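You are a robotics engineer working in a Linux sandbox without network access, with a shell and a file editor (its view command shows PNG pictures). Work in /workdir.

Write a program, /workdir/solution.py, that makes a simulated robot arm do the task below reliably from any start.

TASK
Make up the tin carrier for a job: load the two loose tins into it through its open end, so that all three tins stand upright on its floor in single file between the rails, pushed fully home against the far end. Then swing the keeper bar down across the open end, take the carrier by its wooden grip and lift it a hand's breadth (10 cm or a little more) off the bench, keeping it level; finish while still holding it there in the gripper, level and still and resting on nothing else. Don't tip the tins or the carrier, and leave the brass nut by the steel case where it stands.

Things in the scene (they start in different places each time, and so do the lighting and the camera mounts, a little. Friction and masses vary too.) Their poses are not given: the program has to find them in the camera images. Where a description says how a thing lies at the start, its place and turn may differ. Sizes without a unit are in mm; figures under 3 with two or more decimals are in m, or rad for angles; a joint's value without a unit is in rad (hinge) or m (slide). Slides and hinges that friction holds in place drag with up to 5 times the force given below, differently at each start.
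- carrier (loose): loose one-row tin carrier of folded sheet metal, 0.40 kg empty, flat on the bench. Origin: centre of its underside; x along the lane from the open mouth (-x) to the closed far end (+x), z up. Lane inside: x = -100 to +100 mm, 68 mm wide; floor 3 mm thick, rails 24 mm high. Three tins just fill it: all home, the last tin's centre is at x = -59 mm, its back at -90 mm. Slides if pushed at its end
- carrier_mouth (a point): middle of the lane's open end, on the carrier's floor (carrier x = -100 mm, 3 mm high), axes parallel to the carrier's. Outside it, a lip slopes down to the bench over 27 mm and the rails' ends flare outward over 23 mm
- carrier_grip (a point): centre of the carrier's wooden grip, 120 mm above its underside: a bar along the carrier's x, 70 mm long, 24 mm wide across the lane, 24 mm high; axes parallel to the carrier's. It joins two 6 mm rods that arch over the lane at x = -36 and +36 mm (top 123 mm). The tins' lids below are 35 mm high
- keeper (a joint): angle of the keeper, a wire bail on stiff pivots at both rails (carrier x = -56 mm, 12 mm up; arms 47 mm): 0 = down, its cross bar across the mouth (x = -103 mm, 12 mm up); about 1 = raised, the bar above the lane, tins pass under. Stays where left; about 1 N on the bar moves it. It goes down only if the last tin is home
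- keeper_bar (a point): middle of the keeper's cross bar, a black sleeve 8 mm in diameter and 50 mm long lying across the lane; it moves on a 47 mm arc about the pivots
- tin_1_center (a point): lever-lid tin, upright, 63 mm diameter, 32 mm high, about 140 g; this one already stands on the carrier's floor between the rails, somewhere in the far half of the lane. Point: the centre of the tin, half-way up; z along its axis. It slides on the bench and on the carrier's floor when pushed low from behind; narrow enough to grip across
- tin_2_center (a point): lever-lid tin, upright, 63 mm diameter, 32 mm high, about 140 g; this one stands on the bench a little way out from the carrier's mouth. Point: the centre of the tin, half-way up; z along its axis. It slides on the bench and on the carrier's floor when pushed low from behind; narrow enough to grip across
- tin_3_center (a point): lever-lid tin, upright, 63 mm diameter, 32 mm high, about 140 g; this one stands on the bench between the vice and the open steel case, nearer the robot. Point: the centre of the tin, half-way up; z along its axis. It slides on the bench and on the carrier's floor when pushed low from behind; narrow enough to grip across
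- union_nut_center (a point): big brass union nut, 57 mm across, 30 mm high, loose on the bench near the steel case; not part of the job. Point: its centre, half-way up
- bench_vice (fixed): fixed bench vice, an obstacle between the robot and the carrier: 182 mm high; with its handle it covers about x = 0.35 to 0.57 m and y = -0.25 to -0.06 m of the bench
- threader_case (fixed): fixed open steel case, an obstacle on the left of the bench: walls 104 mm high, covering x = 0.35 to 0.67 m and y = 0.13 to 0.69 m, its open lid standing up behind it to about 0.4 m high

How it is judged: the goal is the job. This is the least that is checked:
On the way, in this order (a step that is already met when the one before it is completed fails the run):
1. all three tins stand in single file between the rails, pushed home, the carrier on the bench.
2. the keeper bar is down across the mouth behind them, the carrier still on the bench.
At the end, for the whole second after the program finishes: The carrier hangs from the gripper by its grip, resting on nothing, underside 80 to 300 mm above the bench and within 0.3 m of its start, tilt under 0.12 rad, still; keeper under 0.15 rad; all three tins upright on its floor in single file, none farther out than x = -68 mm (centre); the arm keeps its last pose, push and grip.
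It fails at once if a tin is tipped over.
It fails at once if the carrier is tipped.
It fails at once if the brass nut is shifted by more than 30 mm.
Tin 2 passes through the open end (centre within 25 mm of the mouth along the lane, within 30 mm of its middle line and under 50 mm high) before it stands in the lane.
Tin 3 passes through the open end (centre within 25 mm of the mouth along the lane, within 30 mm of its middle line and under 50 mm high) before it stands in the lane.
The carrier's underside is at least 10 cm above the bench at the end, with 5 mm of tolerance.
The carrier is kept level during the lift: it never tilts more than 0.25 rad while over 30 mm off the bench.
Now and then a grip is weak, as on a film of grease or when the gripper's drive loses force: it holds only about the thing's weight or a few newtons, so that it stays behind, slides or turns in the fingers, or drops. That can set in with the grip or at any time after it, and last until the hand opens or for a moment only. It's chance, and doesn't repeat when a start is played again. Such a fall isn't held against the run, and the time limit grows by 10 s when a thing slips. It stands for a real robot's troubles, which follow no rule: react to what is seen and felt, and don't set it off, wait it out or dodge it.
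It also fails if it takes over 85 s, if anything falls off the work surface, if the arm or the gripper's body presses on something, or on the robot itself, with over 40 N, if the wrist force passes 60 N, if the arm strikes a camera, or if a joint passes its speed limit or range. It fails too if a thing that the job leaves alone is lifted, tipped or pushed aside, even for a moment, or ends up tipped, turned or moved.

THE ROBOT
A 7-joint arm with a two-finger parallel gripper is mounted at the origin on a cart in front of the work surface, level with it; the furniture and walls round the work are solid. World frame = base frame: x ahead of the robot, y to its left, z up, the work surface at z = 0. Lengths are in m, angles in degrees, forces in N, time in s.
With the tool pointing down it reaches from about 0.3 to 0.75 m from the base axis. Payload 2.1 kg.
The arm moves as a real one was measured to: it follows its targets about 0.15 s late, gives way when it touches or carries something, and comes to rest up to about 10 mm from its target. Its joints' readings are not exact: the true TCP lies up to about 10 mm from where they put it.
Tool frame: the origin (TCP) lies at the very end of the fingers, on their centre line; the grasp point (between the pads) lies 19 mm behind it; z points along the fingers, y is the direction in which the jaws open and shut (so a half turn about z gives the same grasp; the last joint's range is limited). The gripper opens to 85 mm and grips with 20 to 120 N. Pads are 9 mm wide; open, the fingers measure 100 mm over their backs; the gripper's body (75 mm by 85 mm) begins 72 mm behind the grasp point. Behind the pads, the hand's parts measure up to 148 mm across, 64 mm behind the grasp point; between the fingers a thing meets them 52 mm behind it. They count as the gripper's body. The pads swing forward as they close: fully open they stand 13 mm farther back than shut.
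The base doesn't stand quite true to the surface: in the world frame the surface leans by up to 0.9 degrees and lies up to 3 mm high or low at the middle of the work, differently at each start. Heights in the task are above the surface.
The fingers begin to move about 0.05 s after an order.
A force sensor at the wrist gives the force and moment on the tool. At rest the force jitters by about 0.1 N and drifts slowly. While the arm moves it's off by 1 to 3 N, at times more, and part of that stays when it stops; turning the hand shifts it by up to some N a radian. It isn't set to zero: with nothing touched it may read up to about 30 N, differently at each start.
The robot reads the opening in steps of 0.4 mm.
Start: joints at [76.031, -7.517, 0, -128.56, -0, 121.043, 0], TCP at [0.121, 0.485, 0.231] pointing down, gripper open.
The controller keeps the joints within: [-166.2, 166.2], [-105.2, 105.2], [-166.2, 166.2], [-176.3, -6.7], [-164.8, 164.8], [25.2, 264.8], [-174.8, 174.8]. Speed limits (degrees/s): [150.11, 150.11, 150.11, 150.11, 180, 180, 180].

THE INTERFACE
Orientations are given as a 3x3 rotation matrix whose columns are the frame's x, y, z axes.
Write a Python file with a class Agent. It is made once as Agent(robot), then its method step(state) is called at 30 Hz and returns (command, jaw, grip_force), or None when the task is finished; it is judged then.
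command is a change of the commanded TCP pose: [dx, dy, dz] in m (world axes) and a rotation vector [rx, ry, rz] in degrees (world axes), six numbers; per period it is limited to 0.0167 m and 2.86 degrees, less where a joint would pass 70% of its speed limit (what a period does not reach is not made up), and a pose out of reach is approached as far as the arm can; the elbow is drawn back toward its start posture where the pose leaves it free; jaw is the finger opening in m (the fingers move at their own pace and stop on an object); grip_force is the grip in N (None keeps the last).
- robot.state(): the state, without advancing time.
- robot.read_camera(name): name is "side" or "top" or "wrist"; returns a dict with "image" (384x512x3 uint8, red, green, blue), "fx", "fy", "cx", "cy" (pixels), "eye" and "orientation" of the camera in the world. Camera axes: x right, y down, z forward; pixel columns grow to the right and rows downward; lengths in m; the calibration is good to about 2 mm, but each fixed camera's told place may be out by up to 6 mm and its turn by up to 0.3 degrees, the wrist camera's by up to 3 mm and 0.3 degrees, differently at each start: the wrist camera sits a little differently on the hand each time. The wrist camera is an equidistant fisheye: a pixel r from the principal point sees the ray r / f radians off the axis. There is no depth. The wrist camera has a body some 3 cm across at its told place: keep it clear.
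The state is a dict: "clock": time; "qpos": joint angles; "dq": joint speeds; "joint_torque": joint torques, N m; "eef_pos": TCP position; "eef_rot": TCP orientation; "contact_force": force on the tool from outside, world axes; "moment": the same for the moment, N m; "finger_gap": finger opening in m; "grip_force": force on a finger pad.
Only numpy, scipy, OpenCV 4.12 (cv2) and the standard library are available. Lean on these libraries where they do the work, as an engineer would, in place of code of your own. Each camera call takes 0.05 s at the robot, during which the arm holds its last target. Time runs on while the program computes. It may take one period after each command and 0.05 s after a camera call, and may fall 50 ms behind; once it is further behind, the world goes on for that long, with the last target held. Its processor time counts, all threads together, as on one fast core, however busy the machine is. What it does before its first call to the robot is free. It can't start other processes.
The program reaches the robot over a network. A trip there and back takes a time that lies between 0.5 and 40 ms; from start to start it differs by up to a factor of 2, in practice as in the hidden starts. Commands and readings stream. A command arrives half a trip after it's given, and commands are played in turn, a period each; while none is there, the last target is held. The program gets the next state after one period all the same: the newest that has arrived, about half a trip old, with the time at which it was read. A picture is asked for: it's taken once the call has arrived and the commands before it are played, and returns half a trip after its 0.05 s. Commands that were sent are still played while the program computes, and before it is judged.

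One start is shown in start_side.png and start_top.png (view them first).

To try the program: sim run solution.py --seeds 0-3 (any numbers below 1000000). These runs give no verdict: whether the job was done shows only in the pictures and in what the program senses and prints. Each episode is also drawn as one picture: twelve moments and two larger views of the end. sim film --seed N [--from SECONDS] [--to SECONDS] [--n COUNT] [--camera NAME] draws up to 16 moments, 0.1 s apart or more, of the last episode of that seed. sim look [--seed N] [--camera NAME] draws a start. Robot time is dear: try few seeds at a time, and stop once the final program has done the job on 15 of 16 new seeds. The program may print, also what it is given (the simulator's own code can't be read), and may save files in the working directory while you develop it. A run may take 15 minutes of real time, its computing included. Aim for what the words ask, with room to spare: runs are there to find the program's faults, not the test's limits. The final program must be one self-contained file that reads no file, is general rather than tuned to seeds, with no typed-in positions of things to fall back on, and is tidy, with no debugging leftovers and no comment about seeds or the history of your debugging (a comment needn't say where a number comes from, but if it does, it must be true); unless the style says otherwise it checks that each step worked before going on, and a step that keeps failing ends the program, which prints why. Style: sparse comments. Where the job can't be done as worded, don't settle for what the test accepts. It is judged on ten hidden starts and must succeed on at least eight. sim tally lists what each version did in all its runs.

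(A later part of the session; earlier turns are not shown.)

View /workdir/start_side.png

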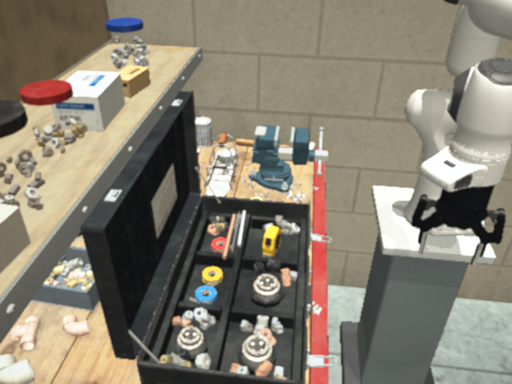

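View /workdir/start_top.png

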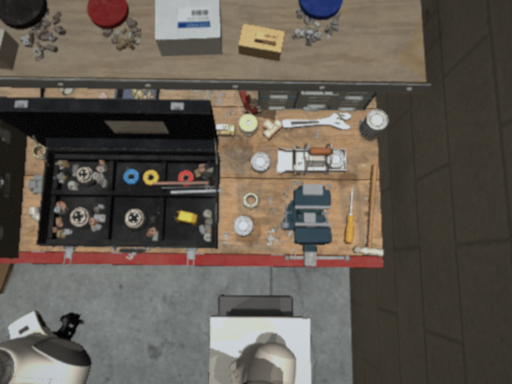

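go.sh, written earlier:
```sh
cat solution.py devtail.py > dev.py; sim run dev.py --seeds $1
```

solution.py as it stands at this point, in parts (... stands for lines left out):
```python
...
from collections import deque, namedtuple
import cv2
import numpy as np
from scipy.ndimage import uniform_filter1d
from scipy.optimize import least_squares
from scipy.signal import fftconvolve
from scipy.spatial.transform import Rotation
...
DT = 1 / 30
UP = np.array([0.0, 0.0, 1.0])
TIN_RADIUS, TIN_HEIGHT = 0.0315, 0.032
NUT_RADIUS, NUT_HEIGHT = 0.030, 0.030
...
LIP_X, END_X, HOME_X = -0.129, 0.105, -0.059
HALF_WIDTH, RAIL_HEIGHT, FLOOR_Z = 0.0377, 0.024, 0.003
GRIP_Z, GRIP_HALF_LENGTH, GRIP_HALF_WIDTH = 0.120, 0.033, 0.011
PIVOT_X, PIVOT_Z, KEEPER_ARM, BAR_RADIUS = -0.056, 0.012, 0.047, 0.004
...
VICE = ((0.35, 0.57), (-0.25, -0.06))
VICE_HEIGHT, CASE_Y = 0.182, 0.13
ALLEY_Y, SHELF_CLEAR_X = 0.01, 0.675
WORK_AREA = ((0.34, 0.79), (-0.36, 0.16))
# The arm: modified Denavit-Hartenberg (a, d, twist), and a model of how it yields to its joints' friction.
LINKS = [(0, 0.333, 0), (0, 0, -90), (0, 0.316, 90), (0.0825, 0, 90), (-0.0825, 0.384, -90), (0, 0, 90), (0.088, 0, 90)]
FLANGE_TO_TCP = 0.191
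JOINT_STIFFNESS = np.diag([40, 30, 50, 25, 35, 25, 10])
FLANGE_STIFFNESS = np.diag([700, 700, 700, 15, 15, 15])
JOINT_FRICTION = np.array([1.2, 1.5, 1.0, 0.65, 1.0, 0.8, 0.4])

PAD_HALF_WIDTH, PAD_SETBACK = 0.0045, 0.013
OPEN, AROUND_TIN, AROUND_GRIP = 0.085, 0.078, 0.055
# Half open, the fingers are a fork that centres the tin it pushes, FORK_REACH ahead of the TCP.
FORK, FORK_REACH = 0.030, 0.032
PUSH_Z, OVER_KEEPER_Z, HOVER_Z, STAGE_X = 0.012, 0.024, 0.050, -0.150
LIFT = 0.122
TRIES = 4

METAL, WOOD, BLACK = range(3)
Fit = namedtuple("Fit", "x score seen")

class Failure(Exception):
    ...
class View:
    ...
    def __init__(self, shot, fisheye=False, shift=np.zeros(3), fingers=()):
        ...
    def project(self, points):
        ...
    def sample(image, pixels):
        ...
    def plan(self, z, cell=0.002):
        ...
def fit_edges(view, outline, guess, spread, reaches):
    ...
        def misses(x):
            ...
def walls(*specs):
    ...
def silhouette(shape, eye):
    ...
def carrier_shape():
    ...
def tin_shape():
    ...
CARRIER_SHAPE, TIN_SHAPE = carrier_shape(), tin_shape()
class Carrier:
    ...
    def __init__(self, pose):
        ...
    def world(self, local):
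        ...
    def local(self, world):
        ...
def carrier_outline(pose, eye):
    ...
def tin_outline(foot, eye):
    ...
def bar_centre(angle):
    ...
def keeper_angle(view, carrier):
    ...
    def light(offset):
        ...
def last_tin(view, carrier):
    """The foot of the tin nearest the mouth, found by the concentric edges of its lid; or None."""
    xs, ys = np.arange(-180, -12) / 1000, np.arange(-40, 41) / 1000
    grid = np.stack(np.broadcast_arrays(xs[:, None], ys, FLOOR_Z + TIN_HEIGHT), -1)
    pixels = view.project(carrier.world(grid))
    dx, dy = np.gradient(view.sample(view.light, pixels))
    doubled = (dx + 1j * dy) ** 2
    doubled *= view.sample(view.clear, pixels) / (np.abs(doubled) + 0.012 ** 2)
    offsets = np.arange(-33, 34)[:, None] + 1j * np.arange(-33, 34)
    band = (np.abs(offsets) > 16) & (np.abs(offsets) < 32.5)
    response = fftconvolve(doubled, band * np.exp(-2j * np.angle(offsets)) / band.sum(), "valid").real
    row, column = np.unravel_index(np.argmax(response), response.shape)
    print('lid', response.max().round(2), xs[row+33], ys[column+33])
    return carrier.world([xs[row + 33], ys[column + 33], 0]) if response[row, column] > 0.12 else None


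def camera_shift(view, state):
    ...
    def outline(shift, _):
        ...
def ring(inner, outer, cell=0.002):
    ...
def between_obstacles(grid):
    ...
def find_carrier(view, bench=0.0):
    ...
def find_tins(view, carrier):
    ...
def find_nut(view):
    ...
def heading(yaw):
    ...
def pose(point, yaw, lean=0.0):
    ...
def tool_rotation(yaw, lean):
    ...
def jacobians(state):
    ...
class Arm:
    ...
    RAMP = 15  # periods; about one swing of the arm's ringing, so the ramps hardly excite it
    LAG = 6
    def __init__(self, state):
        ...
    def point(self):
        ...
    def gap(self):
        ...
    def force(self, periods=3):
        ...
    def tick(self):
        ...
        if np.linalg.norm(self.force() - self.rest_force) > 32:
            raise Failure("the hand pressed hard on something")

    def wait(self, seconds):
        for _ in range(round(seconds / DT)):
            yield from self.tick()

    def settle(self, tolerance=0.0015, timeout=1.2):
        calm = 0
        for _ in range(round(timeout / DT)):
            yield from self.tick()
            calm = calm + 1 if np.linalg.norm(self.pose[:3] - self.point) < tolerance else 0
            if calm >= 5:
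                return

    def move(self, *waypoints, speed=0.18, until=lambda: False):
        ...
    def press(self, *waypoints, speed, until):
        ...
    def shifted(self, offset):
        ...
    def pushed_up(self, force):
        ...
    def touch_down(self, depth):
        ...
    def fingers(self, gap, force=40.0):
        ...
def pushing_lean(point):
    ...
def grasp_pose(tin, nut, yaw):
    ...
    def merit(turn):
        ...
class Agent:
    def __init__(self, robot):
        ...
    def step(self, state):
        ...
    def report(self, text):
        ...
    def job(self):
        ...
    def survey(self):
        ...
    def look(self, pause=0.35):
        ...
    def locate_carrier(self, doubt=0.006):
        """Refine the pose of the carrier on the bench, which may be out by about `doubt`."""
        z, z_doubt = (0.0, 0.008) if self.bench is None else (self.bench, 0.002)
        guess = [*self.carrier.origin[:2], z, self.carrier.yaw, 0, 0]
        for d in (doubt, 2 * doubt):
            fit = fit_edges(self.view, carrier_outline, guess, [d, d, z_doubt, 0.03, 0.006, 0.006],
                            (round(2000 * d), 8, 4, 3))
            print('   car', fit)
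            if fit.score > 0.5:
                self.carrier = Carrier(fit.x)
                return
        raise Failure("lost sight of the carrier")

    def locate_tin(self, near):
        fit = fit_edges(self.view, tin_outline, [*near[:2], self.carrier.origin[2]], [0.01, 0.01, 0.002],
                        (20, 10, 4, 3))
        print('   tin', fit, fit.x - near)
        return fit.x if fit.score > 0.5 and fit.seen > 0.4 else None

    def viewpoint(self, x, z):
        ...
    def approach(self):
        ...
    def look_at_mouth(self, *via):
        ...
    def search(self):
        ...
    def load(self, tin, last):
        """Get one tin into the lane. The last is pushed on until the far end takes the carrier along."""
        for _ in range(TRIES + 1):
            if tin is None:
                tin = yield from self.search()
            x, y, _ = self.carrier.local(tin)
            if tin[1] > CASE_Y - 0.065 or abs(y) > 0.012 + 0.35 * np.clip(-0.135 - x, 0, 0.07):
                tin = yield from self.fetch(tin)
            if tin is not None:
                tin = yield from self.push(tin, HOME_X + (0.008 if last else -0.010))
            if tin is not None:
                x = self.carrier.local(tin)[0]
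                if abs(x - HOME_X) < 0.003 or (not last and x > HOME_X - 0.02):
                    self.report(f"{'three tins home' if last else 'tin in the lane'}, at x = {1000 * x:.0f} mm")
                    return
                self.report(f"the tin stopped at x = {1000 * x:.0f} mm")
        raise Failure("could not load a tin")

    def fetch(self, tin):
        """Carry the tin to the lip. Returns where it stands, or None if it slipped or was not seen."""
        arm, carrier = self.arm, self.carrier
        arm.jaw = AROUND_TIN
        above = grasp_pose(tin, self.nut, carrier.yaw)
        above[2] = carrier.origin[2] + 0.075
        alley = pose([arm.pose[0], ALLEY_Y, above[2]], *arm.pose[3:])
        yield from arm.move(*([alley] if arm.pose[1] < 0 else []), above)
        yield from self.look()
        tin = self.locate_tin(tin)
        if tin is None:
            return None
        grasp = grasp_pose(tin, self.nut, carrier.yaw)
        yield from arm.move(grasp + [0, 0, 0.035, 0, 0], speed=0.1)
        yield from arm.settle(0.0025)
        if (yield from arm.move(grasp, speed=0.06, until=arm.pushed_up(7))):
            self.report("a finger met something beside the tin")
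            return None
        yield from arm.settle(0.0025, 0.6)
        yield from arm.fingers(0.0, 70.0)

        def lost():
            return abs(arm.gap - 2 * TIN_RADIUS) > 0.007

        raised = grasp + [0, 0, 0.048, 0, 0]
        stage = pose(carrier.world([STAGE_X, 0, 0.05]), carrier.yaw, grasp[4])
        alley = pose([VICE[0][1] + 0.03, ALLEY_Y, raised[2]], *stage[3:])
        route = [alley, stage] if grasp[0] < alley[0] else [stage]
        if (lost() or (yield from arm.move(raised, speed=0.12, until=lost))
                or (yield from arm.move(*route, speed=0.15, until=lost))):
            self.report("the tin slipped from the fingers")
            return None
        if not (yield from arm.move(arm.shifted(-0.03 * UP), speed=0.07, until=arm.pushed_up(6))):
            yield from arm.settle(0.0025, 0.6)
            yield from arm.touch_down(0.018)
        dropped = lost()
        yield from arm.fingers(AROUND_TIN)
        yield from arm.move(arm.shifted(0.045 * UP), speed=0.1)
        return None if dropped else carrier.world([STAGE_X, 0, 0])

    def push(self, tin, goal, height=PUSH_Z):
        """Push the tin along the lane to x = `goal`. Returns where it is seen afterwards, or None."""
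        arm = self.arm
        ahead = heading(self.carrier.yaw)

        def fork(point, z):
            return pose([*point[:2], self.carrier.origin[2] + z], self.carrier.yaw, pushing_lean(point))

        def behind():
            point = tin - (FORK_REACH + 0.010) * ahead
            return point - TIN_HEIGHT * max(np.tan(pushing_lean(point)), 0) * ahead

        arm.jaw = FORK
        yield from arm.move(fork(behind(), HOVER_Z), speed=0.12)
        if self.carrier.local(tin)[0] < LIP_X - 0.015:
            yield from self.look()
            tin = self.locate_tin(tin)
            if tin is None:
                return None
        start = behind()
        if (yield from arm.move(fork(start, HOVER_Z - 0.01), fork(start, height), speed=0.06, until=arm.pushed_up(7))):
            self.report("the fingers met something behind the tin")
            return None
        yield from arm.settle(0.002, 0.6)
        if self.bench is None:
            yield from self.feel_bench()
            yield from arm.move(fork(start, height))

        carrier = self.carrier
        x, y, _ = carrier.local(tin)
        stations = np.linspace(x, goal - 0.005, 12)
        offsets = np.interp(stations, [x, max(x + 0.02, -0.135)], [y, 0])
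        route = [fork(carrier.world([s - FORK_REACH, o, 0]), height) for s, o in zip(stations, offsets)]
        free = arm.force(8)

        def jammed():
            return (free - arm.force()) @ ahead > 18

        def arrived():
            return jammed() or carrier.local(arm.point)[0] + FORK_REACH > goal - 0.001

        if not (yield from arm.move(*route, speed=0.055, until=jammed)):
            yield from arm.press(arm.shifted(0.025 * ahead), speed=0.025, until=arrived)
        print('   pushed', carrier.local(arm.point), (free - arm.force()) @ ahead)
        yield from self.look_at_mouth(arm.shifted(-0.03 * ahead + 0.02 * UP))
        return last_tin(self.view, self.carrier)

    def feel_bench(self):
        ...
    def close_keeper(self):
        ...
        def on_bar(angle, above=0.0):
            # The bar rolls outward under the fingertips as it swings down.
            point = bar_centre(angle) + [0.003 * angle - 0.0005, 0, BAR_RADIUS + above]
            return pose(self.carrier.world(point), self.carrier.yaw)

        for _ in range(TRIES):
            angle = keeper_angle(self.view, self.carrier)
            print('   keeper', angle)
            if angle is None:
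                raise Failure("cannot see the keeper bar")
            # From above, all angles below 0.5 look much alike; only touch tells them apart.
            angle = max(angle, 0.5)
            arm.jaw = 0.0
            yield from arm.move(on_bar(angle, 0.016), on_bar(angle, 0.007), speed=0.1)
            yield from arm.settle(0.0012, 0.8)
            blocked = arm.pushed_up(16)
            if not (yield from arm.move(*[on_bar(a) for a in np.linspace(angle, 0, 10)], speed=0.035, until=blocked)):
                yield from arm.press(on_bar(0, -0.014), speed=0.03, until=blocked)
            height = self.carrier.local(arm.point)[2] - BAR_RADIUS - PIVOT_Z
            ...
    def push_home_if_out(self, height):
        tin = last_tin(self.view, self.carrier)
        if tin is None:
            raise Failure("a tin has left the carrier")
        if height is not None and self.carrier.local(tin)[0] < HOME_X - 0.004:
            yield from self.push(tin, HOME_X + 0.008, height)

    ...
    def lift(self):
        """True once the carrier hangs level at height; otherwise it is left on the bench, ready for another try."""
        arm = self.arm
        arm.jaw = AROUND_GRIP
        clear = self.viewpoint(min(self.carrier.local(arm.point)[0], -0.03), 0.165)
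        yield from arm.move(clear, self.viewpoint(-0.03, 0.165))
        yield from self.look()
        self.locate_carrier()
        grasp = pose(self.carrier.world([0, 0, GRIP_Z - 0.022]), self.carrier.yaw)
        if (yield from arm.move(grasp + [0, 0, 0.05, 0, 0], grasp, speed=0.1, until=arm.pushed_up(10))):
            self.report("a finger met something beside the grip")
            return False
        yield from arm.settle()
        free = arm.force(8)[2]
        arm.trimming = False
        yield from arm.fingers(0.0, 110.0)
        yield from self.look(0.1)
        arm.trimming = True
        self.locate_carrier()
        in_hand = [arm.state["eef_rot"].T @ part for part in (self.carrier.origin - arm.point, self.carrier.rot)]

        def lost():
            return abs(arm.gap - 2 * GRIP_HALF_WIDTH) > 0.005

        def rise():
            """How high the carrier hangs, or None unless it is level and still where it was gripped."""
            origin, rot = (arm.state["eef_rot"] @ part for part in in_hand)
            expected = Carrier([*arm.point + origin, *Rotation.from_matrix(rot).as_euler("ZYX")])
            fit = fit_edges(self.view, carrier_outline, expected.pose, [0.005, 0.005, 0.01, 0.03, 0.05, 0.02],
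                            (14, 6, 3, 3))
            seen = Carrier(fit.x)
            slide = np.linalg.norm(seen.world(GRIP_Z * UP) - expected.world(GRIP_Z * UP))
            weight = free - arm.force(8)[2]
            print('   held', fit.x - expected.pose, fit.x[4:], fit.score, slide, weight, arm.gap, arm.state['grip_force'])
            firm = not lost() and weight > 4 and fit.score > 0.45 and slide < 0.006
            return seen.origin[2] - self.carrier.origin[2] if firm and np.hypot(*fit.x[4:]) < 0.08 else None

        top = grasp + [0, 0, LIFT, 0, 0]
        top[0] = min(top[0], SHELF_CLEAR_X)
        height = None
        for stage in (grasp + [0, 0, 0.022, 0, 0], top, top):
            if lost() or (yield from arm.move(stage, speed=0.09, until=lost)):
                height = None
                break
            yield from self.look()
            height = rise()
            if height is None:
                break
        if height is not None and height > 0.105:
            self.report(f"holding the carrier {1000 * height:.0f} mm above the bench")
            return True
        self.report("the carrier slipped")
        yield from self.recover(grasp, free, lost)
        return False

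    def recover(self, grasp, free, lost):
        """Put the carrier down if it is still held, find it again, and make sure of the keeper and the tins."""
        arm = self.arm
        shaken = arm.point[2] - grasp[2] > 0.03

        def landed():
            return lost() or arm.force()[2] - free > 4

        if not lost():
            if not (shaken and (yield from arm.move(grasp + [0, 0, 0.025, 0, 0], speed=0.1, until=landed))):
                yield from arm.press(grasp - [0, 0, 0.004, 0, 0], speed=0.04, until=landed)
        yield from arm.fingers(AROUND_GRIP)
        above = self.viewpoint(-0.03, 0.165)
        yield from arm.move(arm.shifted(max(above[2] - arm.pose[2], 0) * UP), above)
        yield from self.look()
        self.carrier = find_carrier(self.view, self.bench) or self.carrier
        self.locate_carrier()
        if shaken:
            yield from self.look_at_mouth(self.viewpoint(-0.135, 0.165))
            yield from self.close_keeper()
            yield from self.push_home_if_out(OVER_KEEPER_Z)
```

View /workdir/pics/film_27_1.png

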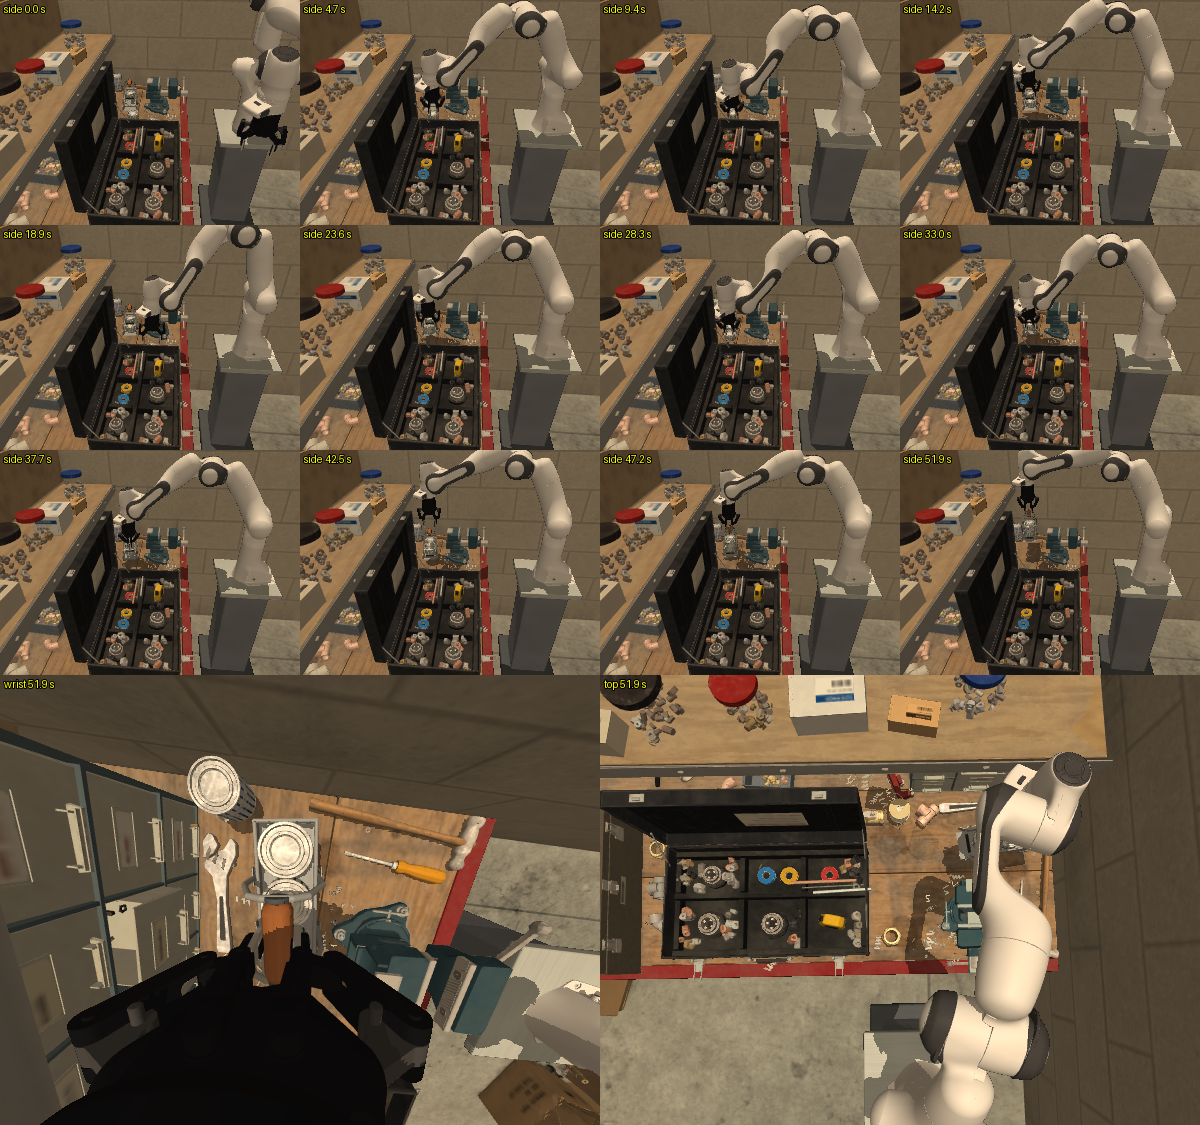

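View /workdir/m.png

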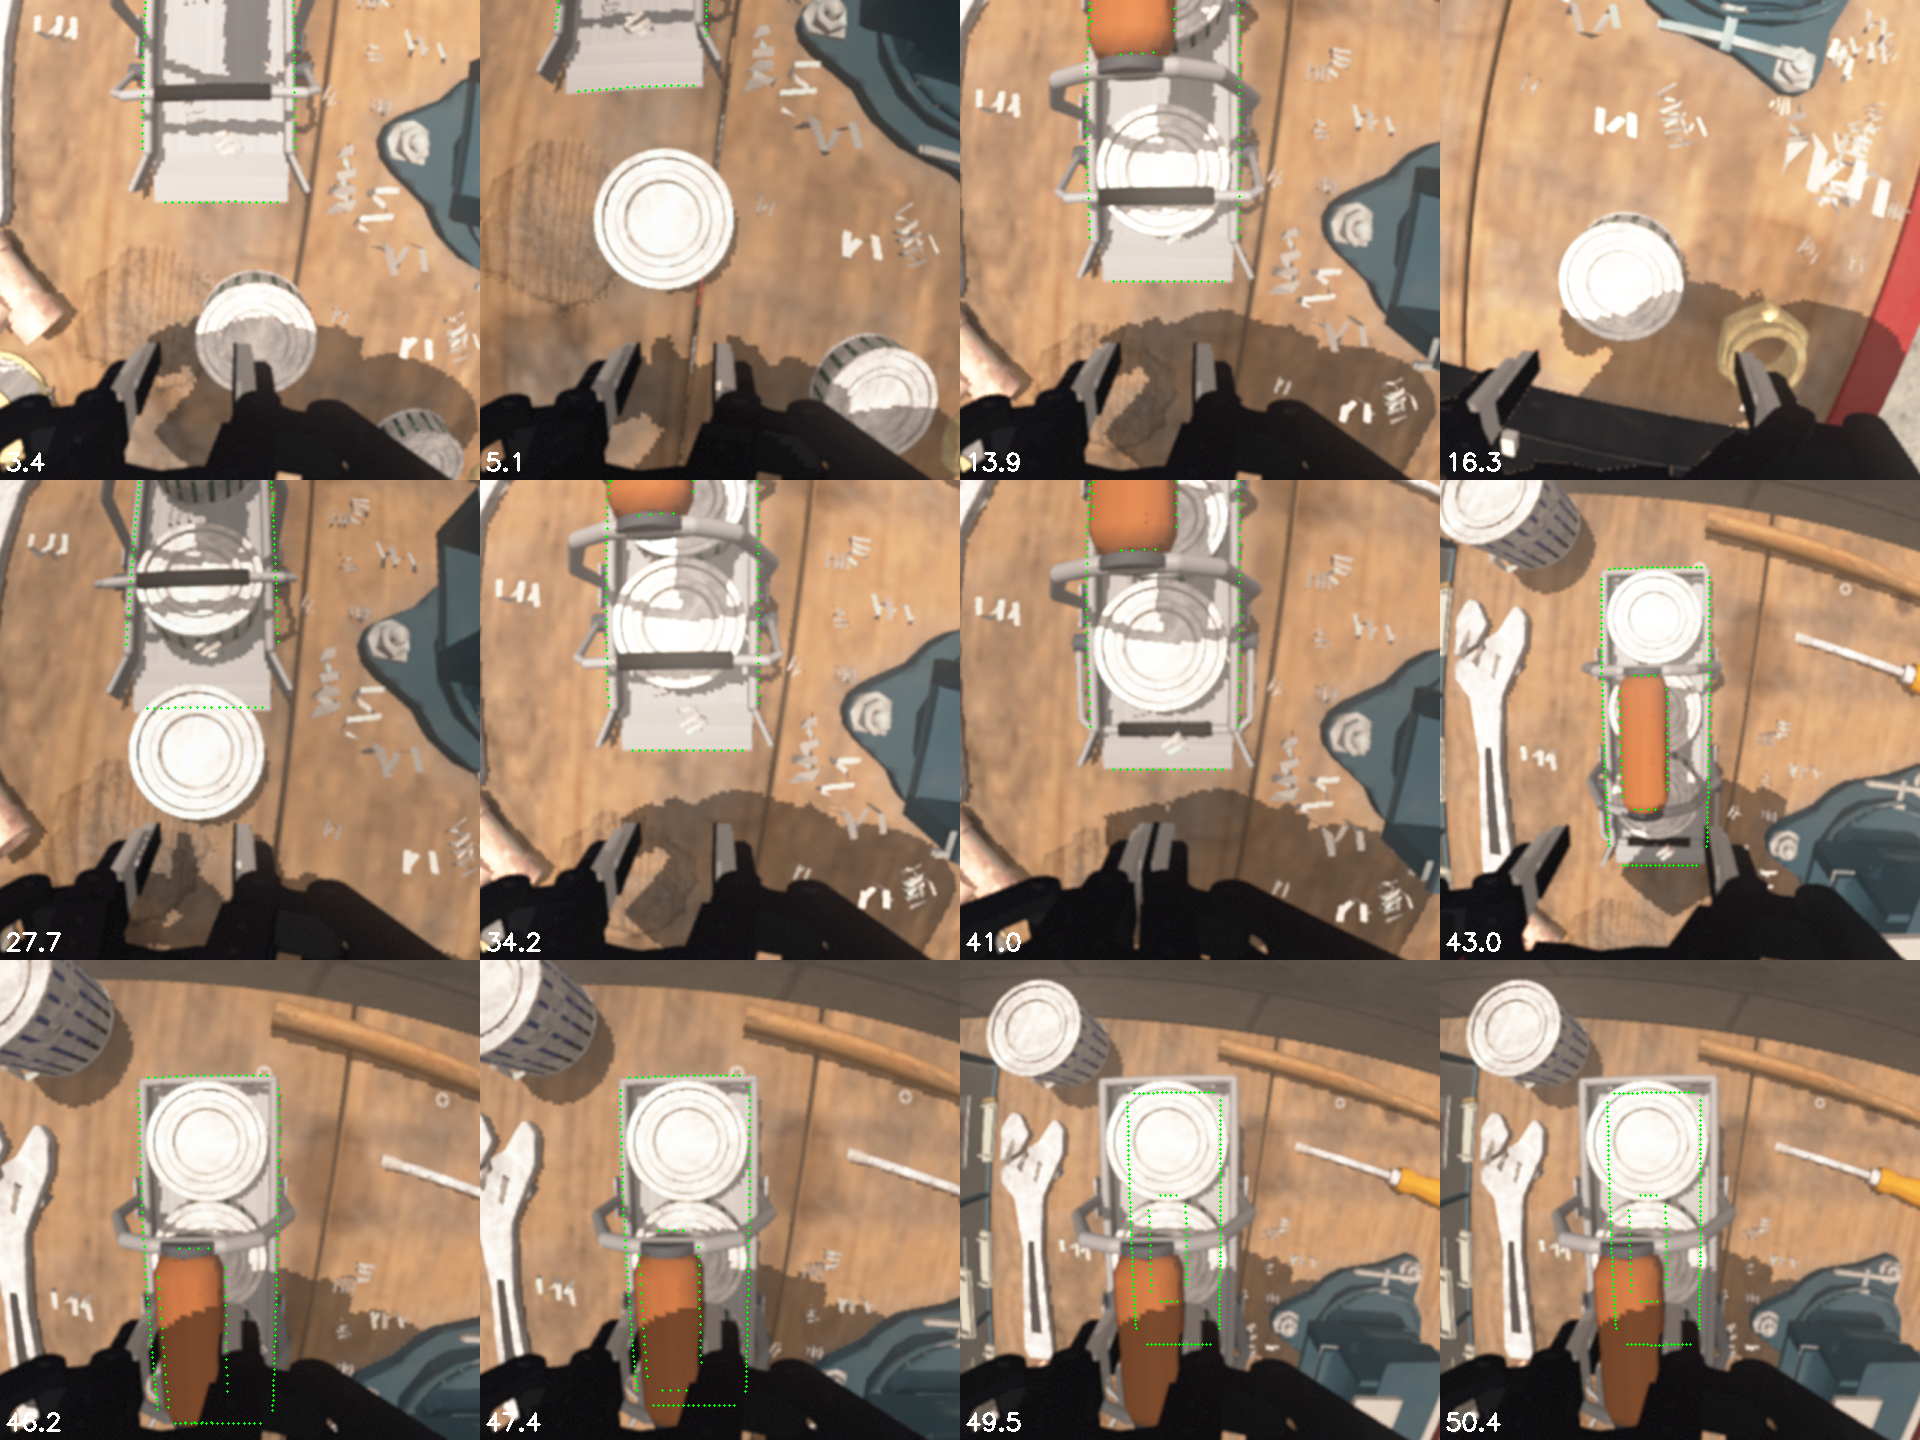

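```bash
cd /workdir; python3 - <<'E'
s=open('solution.py').read()
def rep(a,b):
    global s
    assert s.count(a)==1,a
    s=s.replace(a,b)
rep("0.0045, 0.013","0.0045, 0.0142")
rep("= 0.012, 0.024, 0.050, -0.150","= 0.011, 0.021, 0.050, -0.150")
rep('''        route = [fork(carrier.world([s - FORK_REACH, o, 0]), height) for s, o in zip(stations, offsets)]
''','''        climbs = np.interp(stations, [-0.115, -0.095], [0, FLOOR_Z + 0.001])
        route = [fork(carrier.world([s - FORK_REACH, o, 0]), height + c) for s, o, c in zip(stations, offsets, climbs)]
''')
rep("0.008 if last else","0.007 if last else");rep("HOME_X + 0.008, height","HOME_X + 0.007, height")
rep("[0.003 * angle - 0.0005, 0, BAR_RADIUS + above]","[0.003 * angle + 0.0005, 0, BAR_RADIUS + above]")
rep('''            yield from arm.move(on_bar(angle, 0.016), on_bar(angle, 0.007), speed=0.1)
            yield from arm.settle(0.0012, 0.8)
            blocked = arm.pushed_up(16)
''','''            yield from arm.move(on_bar(angle, 0.016), on_bar(angle, 0.007), speed=0.1)
            yield from arm.settle(0.0015, 0.6)
            blocked = arm.pushed_up(16)
            yield from arm.move(on_bar(angle, -0.004), speed=0.03, until=arm.pushed_up(2.5))
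            print('   touch', self.carrier.local(arm.point), self.carrier.local(on_bar(angle)[:3]))
''')
rep("[on_bar(a) for a in np.linspace(angle, 0, 10)]","[on_bar(a, -0.002) for a in np.linspace(angle, 0, 10)]")
old=s[s.index("        in_hand = [arm"):s.index("        top = grasp + [0, 0, LIFT")]
new='''        gripped = self.sight_hanging(self.carrier)
        hand_point, hand_rot = arm.point, arm.state["eef_rot"]

        def lost():
            return abs(arm.gap - 2 * GRIP_HALF_WIDTH) > 0.005

        def rise():
            """How high the carrier hangs, or None unless it is level and still where it was gripped."""
            if gripped is None or lost() or free - arm.force(8)[2] < 4:
                return None
            turn = arm.state["eef_rot"] @ hand_rot.T
            expected = Carrier([*arm.point + turn @ (gripped.origin - hand_point),
                                *Rotation.from_matrix(turn @ gripped.rot).as_euler("ZYX")])
            seen = self.sight_hanging(expected)
            if seen is None:
                return None
            slide = np.linalg.norm(seen.world(GRIP_Z * UP) - expected.world(GRIP_Z * UP))
            tilt = np.linalg.norm(seen.rot[:, 2] - gripped.rot[:, 2])
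            print('   held', slide, tilt, free - arm.force(8)[2], arm.gap, arm.state['grip_force'])
            return seen.origin[2] - gripped.origin[2] if slide < 0.006 and tilt < 0.07 else None

'''
rep(old,new)
rep('''    def recover(self''','''    def sight_hanging(self, expected):
        fit = fit_edges(self.view, carrier_outline, expected.pose, [0.005, 0.005, 0.01, 0.03, 0.05, 0.02], (14, 6, 3, 3))
        print('   hang', fit)
        return Carrier(fit.x) if fit.score > 0.45 else None

    def recover(self''')
rep("yield from arm.settle(0.0025)\n","yield from arm.settle(0.003, 0.8)\n")
rep("yield from arm.settle()\n","yield from arm.settle(0.003, 0.8)\n")
rep("def settle(self, tolerance=0.0015, timeout=1.2)","def settle(self, tolerance, timeout)")
rep("> 0.12 else None","> 0.22 else None")
s=s.replace("print('   car', fit)","print('   car', fit.x, round(fit.score,2))").replace("print('   tin', fit, fit.x - near)","print('   tin', fit.x, round(fit.score,2))").replace("print('   hang', fit)","print('   hang', fit.x, round(fit.score,2))")
open('solution.py','w').write(s)
E
sh go.sh 5,10,14,17 2>&1 || true
```

```text
seed 5: ran (55.69 s)
  peaks (forces smoothed over 0.04 s; joint_speed as a share of its limit): {'wrist_N': 19.38, 'joint_speed': 0.46}
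  printed:
       car [ 0.6487 -0.1664  0.0035 -1.6152  0.0002 -0.    ] 0.63
       tin [0.6647 0.0539 0.0038] 1.0
       bench 0.0023520538253309457 0.0034821178320594594
       pushed [-0.1016  0.0007  0.0148] 1.3823032612637995
       car [ 0.6492 -0.1672  0.002  -1.6154 -0.0017  0.003 ] 0.66
    lid 0.46 -0.065 -0.002
     14.3 s  tin in the lane, at x = -65 mm
       tin [0.438  0.0527 0.0023] 1.0
       tin [ 0.6568 -0.0121  0.0032] 0.8
       pushed [-0.0845 -0.      0.0144] 5.000801698487263
       car [ 0.6486 -0.1795  0.0025 -1.6105  0.0012 -0.0001] 0.49
       car [ 0.6487 -0.1809  0.0021 -1.6099 -0.0015 -0.    ] 0.63
    lid 0.49 -0.063 0.0
     33.8 s  the tin stopped at x = -63 mm
       pushed [-0.0846  0.0024  0.0137] 4.124492424922189
       car [ 0.6478 -0.1906  0.0023 -1.6123  0.0001 -0.0001] 0.61
    lid 0.49 -0.059 0.0
     39.3 s  three tins home, at x = -59 mm
       keeper 1.0499999999999994
       touch [-0.0762  0.0002  0.0563] [-0.0757 -0.      0.0568]
       pressed [-0.1018  0.0001  0.0146]
       car [ 0.6476 -0.1914  0.0029 -1.6145  0.0031  0.0028] 0.67
       keeper 0.13999999999999987
     46.0 s  keeper down
       car [ 0.6476 -0.1913  0.0022 -1.6168  0.0008  0.0026] 0.78
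       car [ 0.6485 -0.1898  0.0028 -1.6195 -0.0017 -0.0021] 0.79
       hang [ 0.6484 -0.1899  0.0024 -1.619  -0.0067 -0.0057] 0.78
       hang [ 0.6455 -0.1891  0.0187 -1.6131 -0.0057 -0.0118] 0.79
       held 0.0007449322849764157 0.0060836195016733645 7.43696814383328 0.02079 108.24882449636789
       hang [ 0.6451 -0.1902  0.1217 -1.6119 -0.0119 -0.012 ] 0.76
       held 0.0020809196667980084 0.008115404992325983 7.691569048298117 0.02079 108.25159908148635
       hang [ 0.6456 -0.1903  0.1225 -1.6127 -0.0123 -0.0109] 0.78
       held 0.0021075012894965026 0.007646152777150548 7.537810565965961 0.02079 108.25232832299662
     54.3 s  holding the carrier 120 mm above the bench
    log 1954 shift [-0.0014  0.0031  0.0015]
seed 10: ran (50.34 s)
  peaks (forces smoothed over 0.04 s; joint_speed as a share of its limit): {'wrist_N': 15.47, 'joint_speed': 0.45}
  printed:
       car [ 0.6863 -0.2391  0.0057 -1.6423  0.0002  0.0001] 0.68
       tin [ 0.7081 -0.0357  0.006 ] 1.0
       bench 0.0043468840372221885 0.00566327368307906
       pushed [-0.1013 -0.0009  0.0148] 0.20269257688923403
       car [ 0.6865 -0.2404  0.0045 -1.6445 -0.0005  0.0003] 0.65
    lid 0.38 -0.066 -0.002
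     13.9 s  tin in the lane, at x = -66 mm
       tin [0.4758 0.0282 0.0057] 1.0
       tin [ 0.6992 -0.0881  0.0054] 0.68
       pushed [-0.0844 -0.0011  0.0142] 3.7886687614880454
       car [ 0.6848 -0.2512  0.0045 -1.639   0.0007 -0.0001] 0.66
    lid 0.41 -0.059 -0.001
     33.5 s  three tins home, at x = -59 mm
       keeper 0.9599999999999994
       touch [-0.0797 -0.0014  0.0544] [-0.0796 -0.      0.0545]
       pressed [-0.1054 -0.0017  0.0142]
       car [ 0.6845 -0.2513  0.0044 -1.6382 -0.0015 -0.0022] 0.65
       keeper 0.13999999999999987
     40.5 s  keeper down
       car [ 0.6842 -0.2519  0.0045 -1.6402 -0.0024 -0.0041] 0.74
       car [ 0.6852 -0.2503  0.0045 -1.6414 -0.001  -0.0017] 0.68
       hang [ 0.6849 -0.2507  0.0037 -1.6418 -0.0262 -0.0096] 0.74
       hang [ 0.6829 -0.2493  0.0197 -1.6413 -0.0274 -0.0153] 0.76
       held 0.0004950667452296829 0.005791445135666462 7.82012110257227 0.02079 108.24946620864011
       hang [ 0.6717 -0.249   0.1256 -1.6426 -0.0237 -0.0177] 0.78
       held 0.0002815649730943877 0.008500397473414528 7.838778778474509 0.02079 108.21270942294177
       hang [ 0.6719 -0.2492  0.1264 -1.6427 -0.0237 -0.0173] 0.78
       held 0.00022942863758626365 0.008064374470587405 8.168658888486542 0.02079 108.21264674398662
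     48.9 s  holding the carrier 123 mm above the bench
    log 2896 shift [ 0.0012 -0.0007  0.0004]
seed 14: ran (50.88 s)
  peaks (forces smoothed over 0.04 s; joint_speed as a share of its limit): {'wrist_N': 12.83, 'joint_speed': 0.45}
  printed:
       car [ 0.6562 -0.213   0.0101 -1.4711  0.0005  0.    ] 0.72
       tin [ 0.6318 -0.0115  0.0078] 1.0
       bench 0.004664063956208757 0.010064094351630186
       pushed [-0.1014 -0.0001  0.0146] 1.3325660414842602
       car [ 0.6559 -0.2139  0.0063 -1.4777 -0.0009  0.0016] 0.59
    lid 0.43 -0.066 -0.001
     13.9 s  tin in the lane, at x = -66 mm
       tin [0.5268 0.0734 0.0054] 1.0
       tin [ 0.6442 -0.0589  0.0077] 0.69
       pushed [-0.0841 -0.002   0.0164] 6.0584297249143235
       car [ 0.6564 -0.2253  0.0073 -1.468   0.0024  0.0006] 0.68
    lid 0.46 -0.059 -0.001
     34.0 s  three tins home, at x = -59 mm
       keeper 0.9899999999999994
       touch [-0.0788 -0.0002  0.0555] [-0.0783  0.      0.0553]
       pressed [-0.1023  0.0002  0.0139]
       car [ 0.656  -0.2249  0.0061 -1.4682 -0.0019  0.0008] 0.6
       keeper 0.1099999999999999
     41.0 s  keeper down
       car [ 0.6557 -0.2269  0.0047 -1.4703 -0.0034  0.003 ] 0.68
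       car [ 0.6566 -0.2245  0.0075 -1.4646 -0.0013 -0.0004] 0.69
       hang [ 0.6565 -0.2247  0.0095 -1.465  -0.0395  0.001 ] 0.75
       hang [ 0.6537 -0.2233  0.027  -1.4661 -0.0424 -0.0019] 0.74
       held 0.0004678812610791014 0.004093139337172945 7.601022075795404 0.021175 108.17635793343982
       hang [ 0.653  -0.2236  0.1322 -1.4677 -0.0422 -0.0028] 0.77
       held 0.001078998129675883 0.004747753654156145 8.024329034792602 0.021175 108.1413890642034
       hang [ 0.653  -0.2236  0.1321 -1.4676 -0.0427 -0.0029] 0.77
       held 0.0011295612931337092 0.005113027823541772 8.093692216493299 0.021175 108.14087955280499
     49.5 s  holding the carrier 123 mm above the bench
    log 5547 shift [-0.0012 -0.0005  0.0012]
seed 17: ran (48.78 s)
  peaks (forces smoothed over 0.04 s; joint_speed as a share of its limit): {'wrist_N': 13.89, 'joint_speed': 0.45}
  printed:
       car [ 0.663  -0.2269  0.0069 -1.5907  0.0003  0.    ] 0.65
       tin [ 0.6473 -0.0331  0.0078] 1.0
       bench 0.0053430037254505024 0.006902473381058056
       pushed [-0.1017 -0.0002  0.0154] 0.5498478281874748
       car [ 0.663  -0.2284  0.0065 -1.5953  0.0029  0.0019] 0.71
    lid 0.5 -0.067 -0.001
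     13.6 s  tin in the lane, at x = -67 mm
       tin [0.5081 0.0263 0.0061] 0.98
       tin [ 0.6669 -0.0749  0.0072] 1.0
       pushed [-0.0843 -0.0011  0.0147] 5.14151132641631
       car [ 0.6618 -0.2388  0.0064 -1.5871  0.001   0.0002] 0.68
    lid 0.59 -0.059 -0.001
     32.5 s  three tins home, at x = -59 mm
       keeper 0.9599999999999994
       touch [-0.0799 -0.0002  0.0523] [-0.0796 -0.      0.0545]
       pressed [-0.104   0.0003  0.0128]
       car [ 0.6617 -0.2393  0.0065 -1.5894  0.0022  0.0036] 0.73
       keeper 0.1599999999999999
     39.0 s  keeper down
       car [ 0.6614 -0.2395  0.0047 -1.5928 -0.0017  0.0033] 0.7
       car [ 0.6624 -0.2378  0.006  -1.5924 -0.0021 -0.0027] 0.77
       hang [ 0.6623 -0.238   0.0056 -1.592  -0.0103 -0.0059] 0.79
       hang [ 0.6595 -0.2367  0.0223 -1.5932 -0.0079 -0.0115] 0.79
       held 0.00019747252191288126 0.006093276383852406 7.617009292691495 0.02079 108.25687272175855
       hang [ 0.6591 -0.2367  0.1265 -1.5943 -0.007  -0.0111] 0.8
       held 0.0003663775645750037 0.006217929238107002 7.701045935463224 0.02079 108.24362482448123
       hang [ 0.6594 -0.237   0.1274 -1.5946 -0.0068 -0.0103] 0.79
       held 0.00031481263851503634 0.0056605786873603695 7.795348910425302 0.02079 108.24193137254042
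     47.4 s  holding the carrier 122 mm above the bench
    log 11234 shift [-0.0003  0.0022  0.0035]
seed 5 drawn, picture: /workdir/pics/film_31_5.png
seed 10 drawn, picture: /workdir/pics/film_31_10.png
seed 14 drawn, picture: /workdir/pics/film_31_14.png
seed 17 drawn, picture: /workdir/pics/film_31_17.png
4 run
```

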